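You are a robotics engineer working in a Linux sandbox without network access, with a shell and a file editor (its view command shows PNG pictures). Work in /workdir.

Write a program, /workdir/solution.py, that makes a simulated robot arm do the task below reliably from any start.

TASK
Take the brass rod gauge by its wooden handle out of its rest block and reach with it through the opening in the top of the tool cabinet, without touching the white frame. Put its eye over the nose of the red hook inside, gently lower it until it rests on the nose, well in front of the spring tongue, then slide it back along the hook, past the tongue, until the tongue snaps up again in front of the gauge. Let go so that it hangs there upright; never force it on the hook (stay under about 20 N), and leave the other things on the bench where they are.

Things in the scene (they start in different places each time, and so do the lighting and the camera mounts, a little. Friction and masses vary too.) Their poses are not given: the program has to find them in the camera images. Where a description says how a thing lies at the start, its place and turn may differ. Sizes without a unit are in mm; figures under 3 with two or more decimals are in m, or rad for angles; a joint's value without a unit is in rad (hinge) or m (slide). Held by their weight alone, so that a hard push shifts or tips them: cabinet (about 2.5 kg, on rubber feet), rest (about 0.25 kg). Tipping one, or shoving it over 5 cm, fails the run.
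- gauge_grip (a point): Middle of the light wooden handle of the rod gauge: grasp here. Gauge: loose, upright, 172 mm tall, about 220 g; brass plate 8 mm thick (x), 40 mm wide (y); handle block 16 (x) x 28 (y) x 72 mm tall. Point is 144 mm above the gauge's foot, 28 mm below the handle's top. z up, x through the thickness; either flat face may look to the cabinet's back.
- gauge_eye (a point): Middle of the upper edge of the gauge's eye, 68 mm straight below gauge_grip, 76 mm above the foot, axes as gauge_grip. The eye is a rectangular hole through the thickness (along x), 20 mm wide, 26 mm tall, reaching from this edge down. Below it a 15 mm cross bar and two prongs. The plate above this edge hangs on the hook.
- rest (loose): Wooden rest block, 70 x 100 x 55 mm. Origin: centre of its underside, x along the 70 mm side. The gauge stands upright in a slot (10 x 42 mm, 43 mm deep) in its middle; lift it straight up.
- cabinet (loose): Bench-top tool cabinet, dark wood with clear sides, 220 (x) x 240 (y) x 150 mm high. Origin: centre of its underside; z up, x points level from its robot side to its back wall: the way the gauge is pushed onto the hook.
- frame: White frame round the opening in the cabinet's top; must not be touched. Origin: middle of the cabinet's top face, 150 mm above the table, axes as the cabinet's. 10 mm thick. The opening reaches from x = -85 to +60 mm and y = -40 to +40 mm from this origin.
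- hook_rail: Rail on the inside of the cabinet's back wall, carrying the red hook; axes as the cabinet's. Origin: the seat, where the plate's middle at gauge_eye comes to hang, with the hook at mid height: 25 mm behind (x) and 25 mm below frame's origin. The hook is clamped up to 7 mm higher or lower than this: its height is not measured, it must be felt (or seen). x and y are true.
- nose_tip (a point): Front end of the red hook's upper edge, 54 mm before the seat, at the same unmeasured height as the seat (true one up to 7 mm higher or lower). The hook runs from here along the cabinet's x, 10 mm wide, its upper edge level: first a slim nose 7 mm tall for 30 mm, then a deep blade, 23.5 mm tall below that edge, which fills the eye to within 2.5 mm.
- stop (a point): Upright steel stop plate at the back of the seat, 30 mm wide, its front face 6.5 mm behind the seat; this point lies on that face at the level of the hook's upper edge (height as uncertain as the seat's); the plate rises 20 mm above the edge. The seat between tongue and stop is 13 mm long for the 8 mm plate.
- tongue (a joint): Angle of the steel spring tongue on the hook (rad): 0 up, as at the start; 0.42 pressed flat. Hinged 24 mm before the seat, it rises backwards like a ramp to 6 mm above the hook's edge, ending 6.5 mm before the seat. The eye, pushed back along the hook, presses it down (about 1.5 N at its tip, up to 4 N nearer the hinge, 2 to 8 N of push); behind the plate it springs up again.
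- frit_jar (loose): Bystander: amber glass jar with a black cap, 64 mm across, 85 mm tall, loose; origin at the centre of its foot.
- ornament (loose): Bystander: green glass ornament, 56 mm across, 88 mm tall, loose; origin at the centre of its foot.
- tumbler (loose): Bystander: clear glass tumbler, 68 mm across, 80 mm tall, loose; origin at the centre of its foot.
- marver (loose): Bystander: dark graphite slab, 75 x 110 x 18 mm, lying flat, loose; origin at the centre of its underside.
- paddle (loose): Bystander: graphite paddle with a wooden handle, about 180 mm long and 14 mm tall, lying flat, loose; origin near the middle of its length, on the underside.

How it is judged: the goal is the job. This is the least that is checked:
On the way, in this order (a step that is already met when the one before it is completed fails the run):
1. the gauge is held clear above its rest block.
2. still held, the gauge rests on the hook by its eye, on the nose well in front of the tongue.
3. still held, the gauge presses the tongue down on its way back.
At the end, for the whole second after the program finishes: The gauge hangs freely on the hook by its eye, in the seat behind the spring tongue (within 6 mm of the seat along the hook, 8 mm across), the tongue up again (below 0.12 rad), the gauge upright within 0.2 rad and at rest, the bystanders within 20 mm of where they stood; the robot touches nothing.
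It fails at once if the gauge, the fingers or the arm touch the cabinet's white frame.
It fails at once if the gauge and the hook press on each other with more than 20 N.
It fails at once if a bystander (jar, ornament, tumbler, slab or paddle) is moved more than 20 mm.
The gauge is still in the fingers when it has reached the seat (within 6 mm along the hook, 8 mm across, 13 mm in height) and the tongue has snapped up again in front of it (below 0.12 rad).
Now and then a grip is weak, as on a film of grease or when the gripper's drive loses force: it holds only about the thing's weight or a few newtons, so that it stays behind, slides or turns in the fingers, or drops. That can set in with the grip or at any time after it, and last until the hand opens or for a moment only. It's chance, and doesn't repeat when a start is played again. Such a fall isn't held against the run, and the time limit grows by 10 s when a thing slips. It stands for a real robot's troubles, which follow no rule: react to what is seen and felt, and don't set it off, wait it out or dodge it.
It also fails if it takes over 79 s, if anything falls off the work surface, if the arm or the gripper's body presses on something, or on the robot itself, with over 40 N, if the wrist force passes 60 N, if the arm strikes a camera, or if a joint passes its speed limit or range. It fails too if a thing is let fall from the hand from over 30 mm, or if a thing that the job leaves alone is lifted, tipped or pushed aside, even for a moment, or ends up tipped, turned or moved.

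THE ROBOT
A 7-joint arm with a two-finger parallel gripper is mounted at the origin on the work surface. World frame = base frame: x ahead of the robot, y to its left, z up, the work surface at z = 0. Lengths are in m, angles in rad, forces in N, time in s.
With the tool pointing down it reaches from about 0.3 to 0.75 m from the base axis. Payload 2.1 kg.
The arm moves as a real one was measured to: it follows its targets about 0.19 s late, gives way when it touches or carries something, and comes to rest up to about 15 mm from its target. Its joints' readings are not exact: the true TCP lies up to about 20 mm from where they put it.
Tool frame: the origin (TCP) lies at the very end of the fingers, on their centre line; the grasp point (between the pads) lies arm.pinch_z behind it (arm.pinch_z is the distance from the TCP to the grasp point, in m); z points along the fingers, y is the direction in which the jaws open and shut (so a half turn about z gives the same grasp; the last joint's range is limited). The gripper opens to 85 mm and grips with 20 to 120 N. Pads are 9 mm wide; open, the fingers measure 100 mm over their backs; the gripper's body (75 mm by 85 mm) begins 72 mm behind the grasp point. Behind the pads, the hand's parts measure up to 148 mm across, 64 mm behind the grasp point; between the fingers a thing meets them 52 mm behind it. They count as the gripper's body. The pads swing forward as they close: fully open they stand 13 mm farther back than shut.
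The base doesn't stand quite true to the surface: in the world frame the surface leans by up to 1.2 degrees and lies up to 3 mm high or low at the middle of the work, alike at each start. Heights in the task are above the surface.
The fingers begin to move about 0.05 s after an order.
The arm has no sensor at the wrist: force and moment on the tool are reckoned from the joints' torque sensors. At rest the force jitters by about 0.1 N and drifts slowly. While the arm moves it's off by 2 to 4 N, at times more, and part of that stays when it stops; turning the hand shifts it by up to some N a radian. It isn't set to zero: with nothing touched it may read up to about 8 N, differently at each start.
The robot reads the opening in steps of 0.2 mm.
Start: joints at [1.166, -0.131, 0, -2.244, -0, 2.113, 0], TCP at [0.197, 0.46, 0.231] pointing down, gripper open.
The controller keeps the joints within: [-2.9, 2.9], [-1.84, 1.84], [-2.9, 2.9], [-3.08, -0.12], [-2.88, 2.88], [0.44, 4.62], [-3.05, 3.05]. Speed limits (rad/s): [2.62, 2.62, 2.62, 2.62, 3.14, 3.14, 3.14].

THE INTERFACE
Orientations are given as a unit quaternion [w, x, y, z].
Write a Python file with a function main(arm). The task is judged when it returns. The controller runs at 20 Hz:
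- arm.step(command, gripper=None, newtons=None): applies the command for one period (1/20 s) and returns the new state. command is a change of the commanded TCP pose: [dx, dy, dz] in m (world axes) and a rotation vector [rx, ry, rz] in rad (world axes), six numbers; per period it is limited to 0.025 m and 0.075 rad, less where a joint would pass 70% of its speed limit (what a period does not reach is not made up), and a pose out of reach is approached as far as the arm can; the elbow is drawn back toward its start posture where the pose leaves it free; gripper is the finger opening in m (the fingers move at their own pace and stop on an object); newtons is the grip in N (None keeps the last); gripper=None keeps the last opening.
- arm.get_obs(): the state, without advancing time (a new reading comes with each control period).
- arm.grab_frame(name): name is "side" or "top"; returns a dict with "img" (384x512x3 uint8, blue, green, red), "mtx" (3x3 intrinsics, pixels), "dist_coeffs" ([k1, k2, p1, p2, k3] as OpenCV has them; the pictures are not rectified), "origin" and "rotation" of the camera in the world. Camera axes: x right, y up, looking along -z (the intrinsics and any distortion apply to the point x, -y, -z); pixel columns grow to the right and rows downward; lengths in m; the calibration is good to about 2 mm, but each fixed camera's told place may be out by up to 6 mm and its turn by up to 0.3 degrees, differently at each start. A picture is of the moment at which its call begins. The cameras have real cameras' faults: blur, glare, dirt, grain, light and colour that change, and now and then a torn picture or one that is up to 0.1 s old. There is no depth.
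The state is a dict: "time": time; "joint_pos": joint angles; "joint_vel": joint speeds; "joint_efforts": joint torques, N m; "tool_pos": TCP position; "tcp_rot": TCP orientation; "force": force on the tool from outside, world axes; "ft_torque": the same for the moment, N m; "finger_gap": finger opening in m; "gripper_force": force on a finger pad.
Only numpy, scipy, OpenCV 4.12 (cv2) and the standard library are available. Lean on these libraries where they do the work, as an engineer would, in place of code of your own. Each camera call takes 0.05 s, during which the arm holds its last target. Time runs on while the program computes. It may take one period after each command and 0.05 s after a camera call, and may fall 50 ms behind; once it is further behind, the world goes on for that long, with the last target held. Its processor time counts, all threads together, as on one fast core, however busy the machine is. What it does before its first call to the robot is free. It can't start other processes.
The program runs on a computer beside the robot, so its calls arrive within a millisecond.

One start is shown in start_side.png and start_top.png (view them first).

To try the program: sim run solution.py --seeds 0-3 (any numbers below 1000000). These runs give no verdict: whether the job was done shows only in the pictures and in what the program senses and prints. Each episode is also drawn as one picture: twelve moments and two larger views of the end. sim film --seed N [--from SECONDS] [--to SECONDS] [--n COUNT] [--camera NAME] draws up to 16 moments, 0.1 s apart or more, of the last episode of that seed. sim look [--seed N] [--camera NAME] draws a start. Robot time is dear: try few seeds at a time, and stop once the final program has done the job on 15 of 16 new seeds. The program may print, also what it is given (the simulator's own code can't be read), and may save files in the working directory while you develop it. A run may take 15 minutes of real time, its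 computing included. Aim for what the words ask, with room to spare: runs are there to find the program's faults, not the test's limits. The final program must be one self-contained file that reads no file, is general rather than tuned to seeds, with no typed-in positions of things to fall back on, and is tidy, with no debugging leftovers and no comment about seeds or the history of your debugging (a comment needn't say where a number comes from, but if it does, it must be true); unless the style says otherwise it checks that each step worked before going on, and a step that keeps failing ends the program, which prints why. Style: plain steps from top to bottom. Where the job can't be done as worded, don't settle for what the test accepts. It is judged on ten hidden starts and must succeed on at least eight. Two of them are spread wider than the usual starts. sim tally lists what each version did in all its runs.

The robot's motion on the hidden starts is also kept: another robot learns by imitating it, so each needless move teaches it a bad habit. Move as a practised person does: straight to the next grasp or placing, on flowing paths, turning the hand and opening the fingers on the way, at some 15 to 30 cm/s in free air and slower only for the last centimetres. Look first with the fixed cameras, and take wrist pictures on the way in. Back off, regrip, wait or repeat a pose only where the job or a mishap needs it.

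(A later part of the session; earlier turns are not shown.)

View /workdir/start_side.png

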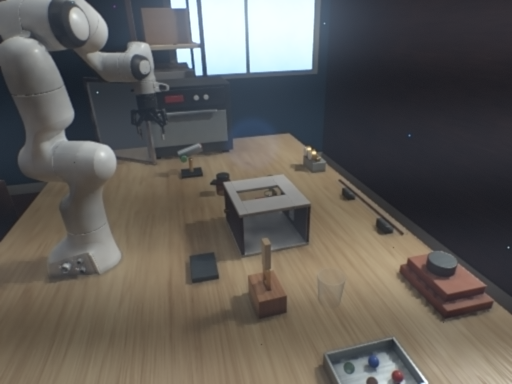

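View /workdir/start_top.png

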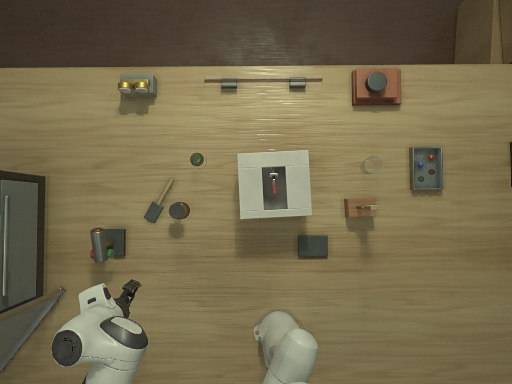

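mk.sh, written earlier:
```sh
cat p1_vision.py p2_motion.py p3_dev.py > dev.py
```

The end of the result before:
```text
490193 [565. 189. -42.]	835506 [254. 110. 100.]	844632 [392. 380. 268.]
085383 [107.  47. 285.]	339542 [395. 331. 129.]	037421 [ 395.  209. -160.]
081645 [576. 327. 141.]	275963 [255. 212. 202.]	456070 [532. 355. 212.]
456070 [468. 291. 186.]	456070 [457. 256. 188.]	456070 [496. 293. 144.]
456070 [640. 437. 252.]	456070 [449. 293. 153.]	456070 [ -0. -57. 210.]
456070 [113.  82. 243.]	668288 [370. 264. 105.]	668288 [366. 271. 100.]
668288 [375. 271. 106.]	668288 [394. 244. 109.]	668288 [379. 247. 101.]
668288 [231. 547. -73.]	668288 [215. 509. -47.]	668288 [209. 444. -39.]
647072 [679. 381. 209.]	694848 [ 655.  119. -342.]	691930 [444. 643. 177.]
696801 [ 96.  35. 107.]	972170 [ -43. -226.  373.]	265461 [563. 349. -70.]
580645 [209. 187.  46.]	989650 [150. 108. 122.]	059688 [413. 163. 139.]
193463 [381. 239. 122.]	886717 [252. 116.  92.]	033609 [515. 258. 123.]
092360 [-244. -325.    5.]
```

```bash
cd /workdir && cat -n solution.py | sed -n 1,480p
```

```bash
cd /workdir && cat -n solution.py | sed -n 480,1000p
```

```bash
cd /workdir && cat p3_dev.py mk.sh ends.py tr.py; sim tally
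```

```text
     1	"""Hang the rod gauge on the hook inside the tool cabinet.
     2	
     3	The two fixed cameras locate the cabinet and the rest block. On the way they also watch the hand
     4	(the gripper from the side, the wrist's dark cap from above), so that things, cameras and joint
     5	readings all end up in one consistent estimate. The hook's height and the stop are found by feel.
     6	The steps of the job are at the end of the file.
     7	"""
     8	import itertools
     9	
    10	import cv2
    11	import numpy as np
    12	from numpy.linalg import inv, norm
    13	from scipy.optimize import least_squares
    14	from scipy.spatial.transform import Rotation
    15	
    16	
    17	class Failed(Exception):
    18	    """A step did not work, and the job cannot go on."""
    19	
    20	
    21	# ---------------------------------------------------------------- geometry
    22	
    23	def pose(position=(0, 0, 0), rotvec=(0, 0, 0)):
    24	    T = np.eye(4)
    25	    T[:3, :3] = cv2.Rodrigues(np.array(rotvec, float))[0]
    26	    T[:3, 3] = position
    27	    return T
    28	
    29	
    30	def quat_pose(position, quat):
    31	    return pose(position, Rotation.from_quat(np.roll(quat, -1)).as_rotvec())
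    32	
    33	
    34	def rotvec(matrix):
    35	    return Rotation.from_matrix(matrix[:3, :3]).as_rotvec()
    36	
    37	
    38	def apply(T, points):
    39	    return np.asarray(points) @ T[:3, :3].T + T[:3, 3]
    40	
    41	
    42	def box(x, y, z):
    43	    """The eight corners, in m, of a box given by its three ranges in mm."""
    44	    return np.array(list(itertools.product(x, y, z))) / 1000
    45	
    46	
    47	def hidden(points, eye, solid):
    48	    """Which of the points a box hides from the eye."""
    49	    t = (np.array([solid[0] + 2e-4, solid[-1] - 2e-4])[:, None] - points) / (eye - points + 1e-12)
    50	    return np.maximum(t.min(0).max(1), 0) < t.max(0).min(1)
    51	
    52	
    53	def edge_pieces(corners, length):
    54	    """The edges between a box's corners, cut into pieces of five points each."""
    55	    pieces = []
    56	    for p, q in itertools.combinations(np.unique(corners, axis=0), 2):
    57	        if (p != q).sum() == 1:
    58	            count = 5 * max(1, round(norm(q - p) / length))
    59	            along = 0.06 + 0.88 * (np.arange(count) + 0.5) / count
    60	            pieces.append((p + along[:, None] * (q - p)).reshape(-1, 5, 3))
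    61	    return np.concatenate(pieces)
    62	
    63	
    64	# ---------------------------------------------------------------- the things, in their own frames
    65	
    66	CABINET = box((-110, 110), (-120, 120), (0, 150))
    67	FRAME = box((-110, 110), (-120, 120), (140, 150))
    68	OPENING = box((-85, 60), (-40, 40), [150])
    69	NOSE_TIP_X, SEAT_X, HOOK_Z = -0.029, 0.025, 0.125
    70	REST = box((-35, 35), (-50, 50), (0, 55))
    71	SLOT_FLOOR = 0.012
    72	HANDLE = box((-8, 8), (-14, 14), (100, 172))    # the gauge's frame has its origin at the foot
    73	PLATE = box((-4, 4), (-20, 20), (0, 100))
    74	BARS = [box((-4, 4), (-20, 20), (76, 100)), box((-4, 4), (-20, 20), (35, 50)),    # the plate round its eye
    75	        box((-4, 4), (-20, -10), (0, 76)), box((-4, 4), (10, 20), (0, 76))]
    76	CABINET_FRONT = [box((-110, 110), (-120, -40), (140, 150)),    # what may hide a gauge in the opening
    77	                 box((-110, -85), (-120, 40), (140, 150)), box((-110, -100), (-120, 120), (0, 140))]
    78	GRIP_Z, EYE_Z = 0.144, 0.076
    79	
    80	SOLIDS = {"cabinet": [CABINET], "rest": [REST], "gauge": [HANDLE, PLATE]}
    81	EDGES = {"cabinet": np.concatenate([edge_pieces(FRAME, 0.05), edge_pieces(OPENING, 0.05)]),
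    82	         "rest": edge_pieces(REST, 0.035), "gauge": edge_pieces(HANDLE, 0.035)}
    83	
    84	# ---------------------------------------------------------------- the robot
    85	
    86	LINKS = [pose((a, 0, 0), (twist * np.pi / 2, 0, 0)) @ pose((0, 0, d)) for a, d, twist in [
    87	    (0, 0.333, 0), (0, 0, -1), (0, 0.316, 1), (0.0825, 0, 1), (-0.0825, 0.384, -1), (0, 0, 1), (0.088, 0, 1)]]
    88	TOOL = pose((0, 0, 0.2984))
    89	DOWN = pose(rotvec=np.array([1, 1, 0]) * np.pi / np.sqrt(2))    # fingers down, jaws along x
    90	LAST_JOINT_RANGE = 2.9
    91	CAP = pose((0, 0, -0.3699), (0, -0.195, 0))    # the wrist's cap in the tool frame with joint 7 at zero
    92	CAP_RADII = (0.0345, 0.0338)
    93	HAND_MARK = np.array([0, 0, -0.11])    # the point of the gripper whose place in a picture is reported
    94	HAND_LENGTH = 178.6    # mm from the gripper's base to the TCP
    95	
    96	
    97	def jacobian(joints):
    98	    """How the TCP shifts and turns with each joint."""
    99	    T, frames = np.eye(4), []
   100	    for link, angle in zip(LINKS, joints):
   101	        T = T @ link @ pose(rotvec=(0, 0, angle))
   102	        frames.append(T)
   103	    axes, origins = np.array(frames)[:, :3, 2], np.array(frames)[:, :3, 3]
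   104	    return np.hstack([np.cross(axes, (T @ TOOL)[:3, 3] - origins), axes]).T
   105	
   106	
   107	class Reading:
   108	    """One state of the robot."""
   109	
   110	    def __init__(self, obs):
   111	        self.gap, self.squeeze = obs["finger_gap"], obs["gripper_force"]
   112	        self.joints, self.force = np.array(obs["joint_pos"]), np.array(obs["force"])
   113	        self.pose = quat_pose(obs["tool_pos"], obs["tcp_rot"])
   114	        self.jacobian = jacobian(self.joints)
   115	        self.velocity = self.jacobian[:3] @ obs["joint_vel"]
   116	
   117	
   118	def gripper_shape(gap):
   119	    """The gripper's black parts and its grey fingertips as convex point sets in the tool frame."""
   120	    ring = np.array([(np.cos(a), np.sin(a)) for a in np.arange(16) * np.pi / 8])
   121	
   122	    def bar(p, q, radius, depth):
   123	        return np.array([(x, y, z) for x in (-depth, depth) for y, z in np.vstack([p + radius * ring, q + radius * ring])])
   124	
   125	    half = gap * 500
   126	    swing = np.array([half - 5.7, np.sqrt(57.5 ** 2 - (half - 5.7) ** 2)])
   127	    angle = np.arctan2(swing[1], swing[0]) - np.arctan2(44, 37)
   128	    drive, inner = np.array([30.6, 54.9]), np.array([13.2, 60.9])
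   129	    knuckle = drive + 31.7 * np.array([np.cos(angle - 0.12), np.sin(angle - 0.12)])
   130	    root = inner + swing
   131	    outer = root + (18, -6.5)
   132	    finger = [bar(drive, knuckle, 4.5, 7), bar(knuckle, outer, 4.5, 12), bar(inner, root, 4.5, 17),
   133	              bar(root, outer, 4.5, 7), bar(root, root + (0, 9), 4.5, 7)]
   134	    tip = box((-4.5, 4.5), (half, half + 7), (root[1] + 10, root[1] + 61)) * 1000
   135	    body = [np.array([(x, y, z) for x, y in 36.5 * ring for z in (-16, 34)]),
   136	            bar(np.array([-29, 54]), np.array([29, 54]), 9, 19), box((-27, 27), (-28, 28), (30, 73)) * 1000]
   137	    layers = [body + finger + [part * (1, -1, 1) for part in finger], [tip, tip * (1, -1, 1)]]
   138	    return [[(part - (0, 0, HAND_LENGTH)) / 1000 for part in layer] for layer in layers]
   139	
   140	
   141	# ---------------------------------------------------------------- the estimate
   142	
   143	CAMERAS = ("top", "side")
   144	
   145	# Each unknown's expected value and spread. The surface's lean and the joints' offsets start from
   146	# a calibration of this cell with its own cameras, and are refined in each run.
   147	UNKNOWNS = {
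   148	    "cabinet": ([0] * 3, [0.05, 0.05, 0.3]),    # x, y, turn
   149	    "rest": ([0] * 3, [0.05, 0.05, 0.3]),
   150	    "surface": ([0.0008, -0.0115, 0.0125], [0.0015, 0.002, 0.002]),    # height, lean about x and y
   151	    "top": ([0] * 6, [0.003] * 6),    # error of the camera's told place and turn
   152	    "side": ([0] * 6, [0.003] * 6),
   153	    "top bloom": ([0], [0.3]),    # pixels by which bright things look too large
   154	    "side bloom": ([0], [0.3]),
   155	    "joints": ([0, 0.0048, 0.0071, -0.0063, 0.0162, -0.0082, 0], [0.002] * 7),
   156	}
   157	EXPECTED, SPREAD = (np.concatenate(column).astype(float) for column in zip(*UNKNOWNS.values()))
   158	AT = {name: slice(end - len(mean), end) for (name, (mean, _)), end in
   159	      zip(UNKNOWNS.items(), np.cumsum([len(mean) for mean, _ in UNKNOWNS.values()]))}
   160	
   161	
   162	class Estimate:
   163	    """Where everything is, for one set of values of the unknowns."""
   164	
   165	    def __init__(self, lenses, values):
   166	        self.lenses, self.values = lenses, values
   167	
   168	    def __getitem__(self, name):
   169	        return self.values[AT[name]]
   170	
   171	    def moved(self, change):
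   172	        return Estimate(self.lenses, self.values + change)
   173	
   174	    def placing(self, name, place):
   175	        values = self.values.copy()
   176	        values[AT[name]] = place
   177	        return Estimate(self.lenses, values)
   178	
   179	    def thing(self, name):
   180	        """Pose of the cabinet, the rest, or the gauge standing in the rest."""
   181	        if name == "gauge":
   182	            return self.thing("rest") @ pose((0, 0, SLOT_FLOOR))
   183	        (height, *lean), (x, y, turn) = self["surface"], self[name]
   184	        return pose((0.5, 0, height), (*lean, 0)) @ pose((x - 0.5, y, 0), (0, 0, turn))
   185	
   186	    def hand(self, reading):
   187	        error = reading.jacobian @ self["joints"]
   188	        T = pose(rotvec=error[3:]) @ reading.pose
   189	        T[:3, 3] = reading.pose[:3, 3] + error[:3]
   190	        return T
   191	
   192	    def camera(self, name):
   193	        return self.lenses[name][0] @ pose(self[name][:3], self[name][3:])
   194	
   195	    def view(self, camera, frame):
   196	        """A function from points in a frame to pixels of a camera."""
   197	        T, (_, mtx, (k1, k2, p1, p2, k3)) = inv(self.camera(camera)) @ frame, self.lenses[camera]
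   198	
   199	        def project(points):
   200	            p = apply(T, points)
   201	            xy = p[..., :2] / p[..., 2:]
   202	            r2 = (xy ** 2).sum(-1, keepdims=True)
   203	            xy = xy * (1 + r2 * (k1 + r2 * (k2 + r2 * k3)) + 2 * (xy @ (p2, p1))[..., None]) + r2 * (p2, p1)
   204	            return xy * np.diag(mtx)[:2] + mtx[:2, 2]
   205	        return project
   206	
   207	    def blocked(self, camera, points, things):
   208	        """Which world points the things hide from a camera."""
   209	        eye, out = self.camera(camera)[:3, 3], np.zeros(len(points), bool)
   210	        for name in things:
   211	            local = inv(self.thing(name))
   212	            for solid in SOLIDS[name]:
   213	                out |= hidden(apply(local, points), apply(local, eye), solid)
   214	        return out
   215	
   216	    def edges(self, camera, name):
   217	        """A thing's edge pieces that a camera sees, and their pixels."""
   218	        points = apply(self.thing(name), EDGES[name]).reshape(-1, 3)
   219	        pixels = self.view(camera, self.thing(name))(EDGES[name])
   220	        seen = ~self.blocked(camera, points, SOLIDS).reshape(-1, 5).any(1)
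   221	        seen &= norm(pixels[:, 0] - pixels[:, -1], axis=-1) > 2
   222	        return EDGES[name][seen], pixels[seen]
   223	
   224	    def linearised(self, errors):
   225	        """errors(estimate), given in standard deviations, as rows that multiply (values, 1)."""
   226	        start = errors(self)
   227	        slope = np.array([errors(self.moved(d)) - start for d in np.eye(len(SPREAD)) * 1e-6]).T / 1e-6
   228	        return np.c_[slope, start - slope @ self.values]
   229	
   230	
   231	def best_values(rows, prior, covariance):
   232	    """The values, and their covariance, that best fit a prior and the rows; outliers count little."""
   233	    slope, misfit = rows[:, :-1], rows @ np.r_[prior, 1]
   234	    known, weight = inv(covariance), np.ones(len(rows))
   235	    for _ in range(8):
   236	        covariance = inv(known + slope.T @ (slope * weight[:, None]))
   237	        change = -covariance @ slope.T @ (weight * misfit)
   238	        weight = 1 / (1 + ((misfit + slope @ change) / 1.5) ** 2)
   239	    return prior + change, covariance
   240	
   241	
   242	# ---------------------------------------------------------------- pictures
   243	
   244	def merge(frames):
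   245	    """The median of a burst of pictures, brought to the same exposure."""
   246	    images = [frame["img"].astype(np.float32) for frame in frames]
   247	    level = np.median([image.mean() for image in images])
   248	    return np.median([image * (level / image.mean()) for image in images], 0).astype(np.float32)
   249	
   250	
   251	def sample(image, pixels):
   252	    where = pixels.reshape(len(pixels), -1, 2).astype(np.float32)
   253	    values = cv2.remap(image, where, None, cv2.INTER_LINEAR, borderMode=cv2.BORDER_REPLICATE)
   254	    return values.reshape(*pixels.shape[:-1], -1)
   255	
   256	
   257	def blur(image, sigma):
   258	    return cv2.GaussianBlur(image.astype(np.float32), (0, 0), sigma)
   259	
   260	
   261	class Window:
   262	    """The part of a picture around some pixels."""
   263	
   264	    def __init__(self, pixels, margin):
   265	        self.corner = np.floor(pixels.min(0)) - margin
   266	        self.size = (np.ceil(pixels.max(0)) + margin + 1 - self.corner).astype(int)
   267	
   268	    def fits(self, image):
   269	        return (self.corner >= 0).all() and (self.corner + self.size <= image.shape[1::-1]).all()
   270	
   271	    def cut(self, image):
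   272	        centre = self.corner + (self.size - 1) / 2
   273	        return cv2.getRectSubPix(image, tuple(self.size), tuple(centre), patchType=cv2.CV_32F)
   274	
   275	    def cover(self, outlines):
   276	        """How much of each pixel the convex outlines cover."""
   277	        fine = np.zeros(self.size[::-1] * 4, np.uint8)
   278	        for outline in outlines:
   279	            hull = cv2.convexHull(np.int32(((outline - self.corner) * 4 + 1.5) * 16))
   280	            cv2.fillConvexPoly(fine, hull, 255, cv2.LINE_8, 4)
   281	        return cv2.resize(fine, tuple(self.size), interpolation=cv2.INTER_AREA).astype(np.float32) / 255
   282	
   283	
   284	def redness(image):
   285	    """A measure in which the rest block stands out from the bench, in light or shadow."""
   286	    level = np.log(blur(image, 0.7) + 20)
   287	    return level[..., 2] - 1.2 * level[..., 1]
   288	
   289	
   290	def edge_profiles(image, pixels, reach):
   291	    """Across each edge piece: offsets, edge strength and brightness step there, and the normal."""
   292	    along = pixels[:, -1] - pixels[:, 0]
   293	    normal = along[:, ::-1] * (1, -1) / norm(along, axis=1, keepdims=True)
   294	    offsets = np.arange(-reach - 0.5, reach + 0.6, 0.5)
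   295	    colour = sample(image, pixels[:, None] + offsets[:, None, None] * normal[:, None, None]).mean(2)
   296	    step = colour[:, 2:] - colour[:, :-2]
   297	    grey = step.mean(-1)
   298	    return offsets[1:-1], np.sqrt(grey ** 2 + 3 * ((step - grey[..., None]) ** 2).sum(-1)), grey, normal
   299	
   300	
   301	def best_shift(image, pixels, reach):
   302	    """The shift in the picture that lays the most edge pieces on edges."""
   303	    offsets, strength, _, normal = edge_profiles(image, pixels, np.ceil(1.5 * reach))
   304	    shifts = np.mgrid[-reach:reach + 0.1:0.5, -reach:reach + 0.1:0.5].reshape(2, -1).T
   305	    score = sum(np.interp(shifts @ n, offsets, s / (s + 15)) for n, s in zip(normal, strength))
   306	    return shifts[score.argmax()]
   307	
   308	
   309	def find_edges(image, pixels, reach):
   310	    """For each edge piece: the edge found nearby, its normal, its weight and its bright side."""
   311	    offsets, strength, grey, normal = edge_profiles(image, pixels, reach + 0.5)
   312	    inner = strength[:, 1:-1]
   313	    peak = (inner >= strength[:, :-2]) & (inner > strength[:, 2:])
   314	    i, k = np.arange(len(pixels)), (inner * peak * np.exp(-(offsets[1:-1] / reach) ** 2)).argmax(1)
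   315	    before, top, after = strength[i, k], strength[i, k + 1], strength[i, k + 2]
   316	    good = peak[i, k] & (top > 3)
   317	    offset = good * (offsets[k + 1] + 0.25 * (before - after) / np.minimum(before - 2 * top + after, -1e-6))
   318	    weight = good / np.hypot(0.2, 3 / (top + 1e-6))
   319	    return pixels.mean(1) + offset[:, None] * normal, normal, weight, np.tanh(grey[i, k + 1] / 10)
   320	
   321	
   322	def find_cap(image, project, reach=9):
   323	    """The pixel of the middle of the wrist's cap and its covariance, or None."""
   324	    angles = np.arange(120) * np.pi / 60
   325	    rim = project(np.c_[np.cos(angles), np.sin(angles), 0 * angles] * (*CAP_RADII, 0))
   326	    middle, window = project(np.zeros(3)), Window(rim, reach + 4)
   327	    if not window.fits(image):
   328	        return None
   329	    disc = window.cover([rim])
   330	    pattern = (blur(disc, 2) - blur(disc, 0.8))[reach:-reach, reach:-reach]
   331	    match = cv2.matchTemplate(np.log(window.cut(image).mean(-1) + 20), pattern, cv2.TM_CCORR)
   332	    shift = np.array([*cv2.minMaxLoc(match)[3], reach], float) - reach    # right, down, outward
   333	    rim, grey = rim.reshape(24, 5, 2), image.astype(np.float32).mean(-1)
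   334	    outward = rim.mean(1) - middle
   335	    outward /= norm(outward, axis=1, keepdims=True)
   336	    offsets = np.arange(-2.5, 2.6, 0.25)
   337	    for _ in range(2):
   338	        across = (offsets[:, None, None] + shift[2]) * outward[:, None, None]
   339	        level = sample(grey, (rim + shift[:2])[:, None] + across).mean((2, 3))
   340	        rise = level[:, 4:] - level[:, :-4]
   341	        step = rise.max(1)
   342	        crest = np.maximum(rise - 0.6 * step[:, None], 0) + 1e-9
   343	        good = step >= 0.4 * abs(np.median(step))
   344	        if good.sum() < 16:
   345	            return None
   346	        found, slope = (crest @ offsets[2:-2] / crest.sum(1))[good], np.c_[outward, np.ones(24)][good]
   347	        fit = least_squares(lambda v: slope @ v - found, np.zeros(3), lambda v: slope, loss="cauchy", f_scale=0.25)
   348	        shift += fit.x
   349	    if np.median(abs(fit.fun)) > 0.35 or abs(shift[2]) > 0.8:
   350	        return None
   351	    return middle + shift[:2], 0.25 ** 2 * np.eye(2)
   352	
   353	
   354	def find_gripper(image, background, project, gap, reach=7):
   355	    """The pixel of HAND_MARK and its covariance, or None, from the gripper's outline on the background."""
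   356	    black, grey = ([project(part) for part in layer] for layer in gripper_shape(gap))
   357	    window = Window(np.vstack(black + grey), reach + 3)
   358	    if not window.fits(image):
   359	        return None
   360	    body = window.cover(black)
   361	    layers = blur(np.dstack([body, window.cover(grey) * (1 - body)]), 1.0)
   362	    seen, behind = blur(window.cut(image), 0.6), blur(window.cut(background), 0.6)
   363	    behind *= np.median(((seen + 5) / (behind + 5))[layers.sum(-1) < 0.01], 0)
   364	    dark = np.median(seen[cv2.erode(body, np.ones((7, 7))) > 0.9], 0)
   365	    gain = np.log1p(((seen - behind) ** 2).sum(-1) / 300) - np.log1p(((seen - dark) ** 2).sum(-1) / 300)
   366	    match = cv2.matchTemplate(gain, layers[reach:-reach, reach:-reach, 0].copy(), cv2.TM_CCORR)
   367	    shift = np.array(cv2.minMaxLoc(match)[3], float) - reach
   368	    below_flange = np.arange(window.size[1])[:, None] > project([0, 0, -0.16])[1] - window.corner[1]
   369	    for _ in range(6):
   370	        moved = cv2.warpAffine(layers, np.c_[np.eye(2), shift], tuple(window.size), flags=cv2.INTER_CUBIC)
   371	        use = (cv2.dilate(moved.sum(-1), np.ones((3, 3))) > 0.05) & below_flange
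   372	        share, back = moved[use], behind[use]
   373	        own = seen[use] - (1 - share.sum(1, keepdims=True)) * back
   374	        colours = np.linalg.lstsq(share, own, rcond=None)[0]
   375	        misfit = own - share @ colours
   376	        square = (misfit ** 2).sum(1)
   377	        weight = 1 / (1 + square / (2 * np.median(square) + 30))
   378	        slopes = [cv2.Sobel(moved, cv2.CV_32F, *d, ksize=1, scale=0.5)[use] for d in ((1, 0), (0, 1))]
   379	        slope = np.array([(s @ colours - s.sum(1, keepdims=True) * back).ravel() for s in slopes])
   380	        weighted = slope * np.repeat(weight, 3)
   381	        spread = inv(weighted @ slope.T + np.eye(2))
   382	        shift -= np.clip(1.5 * spread @ weighted @ misfit.ravel(), -1, 1)
   383	    return project(HAND_MARK) + shift, 50 * np.average(square, weights=weight) * spread + np.diag([0.15, 0.3]) ** 2
   384	
   385	
   386	def find_gauge(image, background, project, covers, drops):
   387	    """By which of the drops the gauge sits below its supposed place, and how much better it explains
   388	    the picture there than the bare background does. Pixels within the outlines in covers are left out."""
   389	    handle, bars, near_side = project(HANDLE), [project(bar) for bar in BARS], [0, 1, 4, 5]
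   390	    moves = project(np.outer(drops, (0, 0, -1)) + (0, 0, EYE_Z)) - project([0, 0, EYE_Z])
   391	    moves = (moves[:, None] + np.outer([-0.7, 0, 0.7], (1, 0))).reshape(-1, 2)
   392	    swept = np.vstack([outline + move for outline in [handle] + bars for move in (moves[0], moves[-1])])
   393	    window = Window(swept, 5)
   394	    faces = [[handle[near_side]], [handle], [bar[near_side] for bar in bars[:3]], bars]    # front to back
   395	    layers = np.diff(np.maximum.accumulate([window.cover(face) for face in faces]), axis=0, prepend=np.float32(0))
   396	    seen, behind = blur(window.cut(image), 0.6), blur(window.cut(background), 0.6)
   397	    behind *= np.median((seen + 5) / (behind + 5), (0, 1))
   398	    near = cv2.dilate(window.cover([swept]), np.ones((1, 5))) > 0
   399	    rows, columns = np.nonzero(near & (blur(window.cover(covers), 1) < 0.15))
   400	    if len(rows) < 30:
   401	        return 0.0, 0.0
   402	    seen, behind = seen[rows, columns] ** 2 / 255, behind[rows, columns] ** 2 / 255    # about linear in light
   403	    share = sample(blur(np.dstack(layers), 1.0), np.c_[columns, rows] - moves[:, None])
   404	    own, across = seen - (1 - share.sum(-1, keepdims=True)) * behind, share.transpose(0, 2, 1)
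   405	    colours = np.linalg.solve(across @ share + np.eye(len(faces), dtype="f") / 100, across @ own)
   406	    cost, empty = (np.log1p((d ** 2).sum(-1) / 600).sum(-1) for d in (own - share @ colours, seen - behind))
   407	    return drops[cost.argmin() // 3], empty - cost.min()
   408	
   409	
   410	def without_gauge(image, estimate):
   411	    """The side picture with the gauge in its rest painted out."""
   412	    project, mask = estimate.view("side", estimate.thing("gauge")), np.zeros(image.shape[:2], np.uint8)
   413	    for part in (HANDLE, box((-4, 4), (-20, 20), (43, 100))):
   414	        cv2.fillConvexPoly(mask, cv2.convexHull(np.int32(project(part) + 0.5)), 1)
   415	    return cv2.inpaint(np.uint8(image.clip(0, 255)), cv2.dilate(mask, np.ones((5, 5))), 3, cv2.INPAINT_TELEA)
   416	
   417	
   418	# ---------------------------------------------------------------- finding the things
   419	
   420	CELL = 0.004    # size of a pixel in a plan view
   421	REACH = 0.8    # nothing farther from the base is looked for
   422	
   423	
   424	def plan_view(image, estimate, height):
   425	    """The top picture redrawn on a level plane, and the world point of each of its pixels."""
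   426	    points = np.moveaxis(np.mgrid[0.15:REACH + 0.12:CELL, -0.66:0.66:CELL, height:height + 1], 0, -1)[:, :, 0]
   427	    return sample(image, estimate.view("top", np.eye(4))(points))[..., 0], points
   428	
   429	
   430	def best_places(plan, points, paint, radius, turns, count):
   431	    """The places (x, y, turn) at which a plan view looks most like a painted pattern."""
   432	    n = round(radius / CELL)
   433	    u, v = np.mgrid[-n:n + 1, -n:n + 1] * CELL
   434	    scores = []
   435	    for c, s in zip(np.cos(turns), np.sin(turns)):
   436	        pattern = blur(paint(c * u + s * v, c * v - s * u), 0.8)
   437	        likeness = np.maximum(cv2.matchTemplate(plan, pattern, cv2.TM_CCOEFF_NORMED), 0)
   438	        scores.append(cv2.matchTemplate(plan, pattern, cv2.TM_CCOEFF) * likeness ** 2)
   439	    score, turn, centres = np.max(scores, 0), np.argmax(scores, 0), points[n:-n, n:-n, :2]
   440	    score[norm(centres, axis=-1) > REACH] = -1
   441	    places = []
   442	    for _ in range(count):
   443	        i = np.unravel_index(score.argmax(), score.shape)
   444	        places.append(np.array([*centres[i], turns[turn[i]]]))
   445	        score[norm(centres - centres[i], axis=-1) < 0.06] = -1
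   446	    return places
   447	
   448	
   449	def within(x, y, corners):
   450	    return (x > corners[0, 0]) & (x < corners[-1, 0]) & (y > corners[0, 1]) & (y < corners[-1, 1])
   451	
   452	
   453	def match_rest(estimate, red, guess):
   454	    """How well the rest block's outline fits both pictures near a guess, and where it fits best."""
   455	    shifts = np.mgrid[-0.027:0.028:0.0015, -0.027:0.028:0.0015, 0:1].reshape(3, -1).T
   456	    turns = np.radians(np.arange(-90, 90, 7.5))
   457	    turned = [estimate.placing("rest", (*guess[:2], turn)) for turn in turns]
   458	    block = apply(turned[0].thing("rest"), REST)
   459	    in_view = 1 - estimate.blocked("side", block, ["cabinet"]).mean()
   460	    score, weights = np.zeros((len(turns), len(shifts))), {"top": 1, "side": 0.7 * in_view ** 3}
   461	    for camera, radius, reach in (("top", 22, 9), ("side", 34, 14)):
   462	        project = estimate.view(camera, np.eye(4))
   463	        middle = project(block.mean(0))
   464	        window, seen = Window(middle[None], radius), Window(middle[None], radius + reach).cut(red[camera])
   465	        moves = project(block.mean(0) + shifts) - middle + reach
   466	        for k, trial in enumerate(turned):
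   467	            outline = window.cover([project(apply(trial.thing("rest"), REST))])
   468	            pattern = blur(outline * (1 - window.cover([project(apply(trial.thing("gauge"), HANDLE))])), 0.8)
   469	            near = np.uint8(cv2.dilate(outline, np.ones((9, 9))) > 0.5)
   470	            match = np.nan_to_num(cv2.matchTemplate(seen, pattern, cv2.TM_CCOEFF_NORMED, mask=near), posinf=0)
   471	            score[k] += weights[camera] / sum(weights.values()) * sample(match, moves[None])[0, :, 0]
   472	    k, j = np.unravel_index(score.argmax(), score.shape)
   473	    return score[k, j], (*(guess[:2] + shifts[j, :2]), turns[k])
   474	
   475	
   476	def fit_edges(estimate, images, groups, reaches):
   477	    """Fit the things' edges to both pictures. Each group of things is first shifted as a whole,
   478	    by up to so many pixels in each camera. Returns the estimate, its covariance and the share of
   479	    each thing's edges that was found."""
   480	    shifts = {}
```

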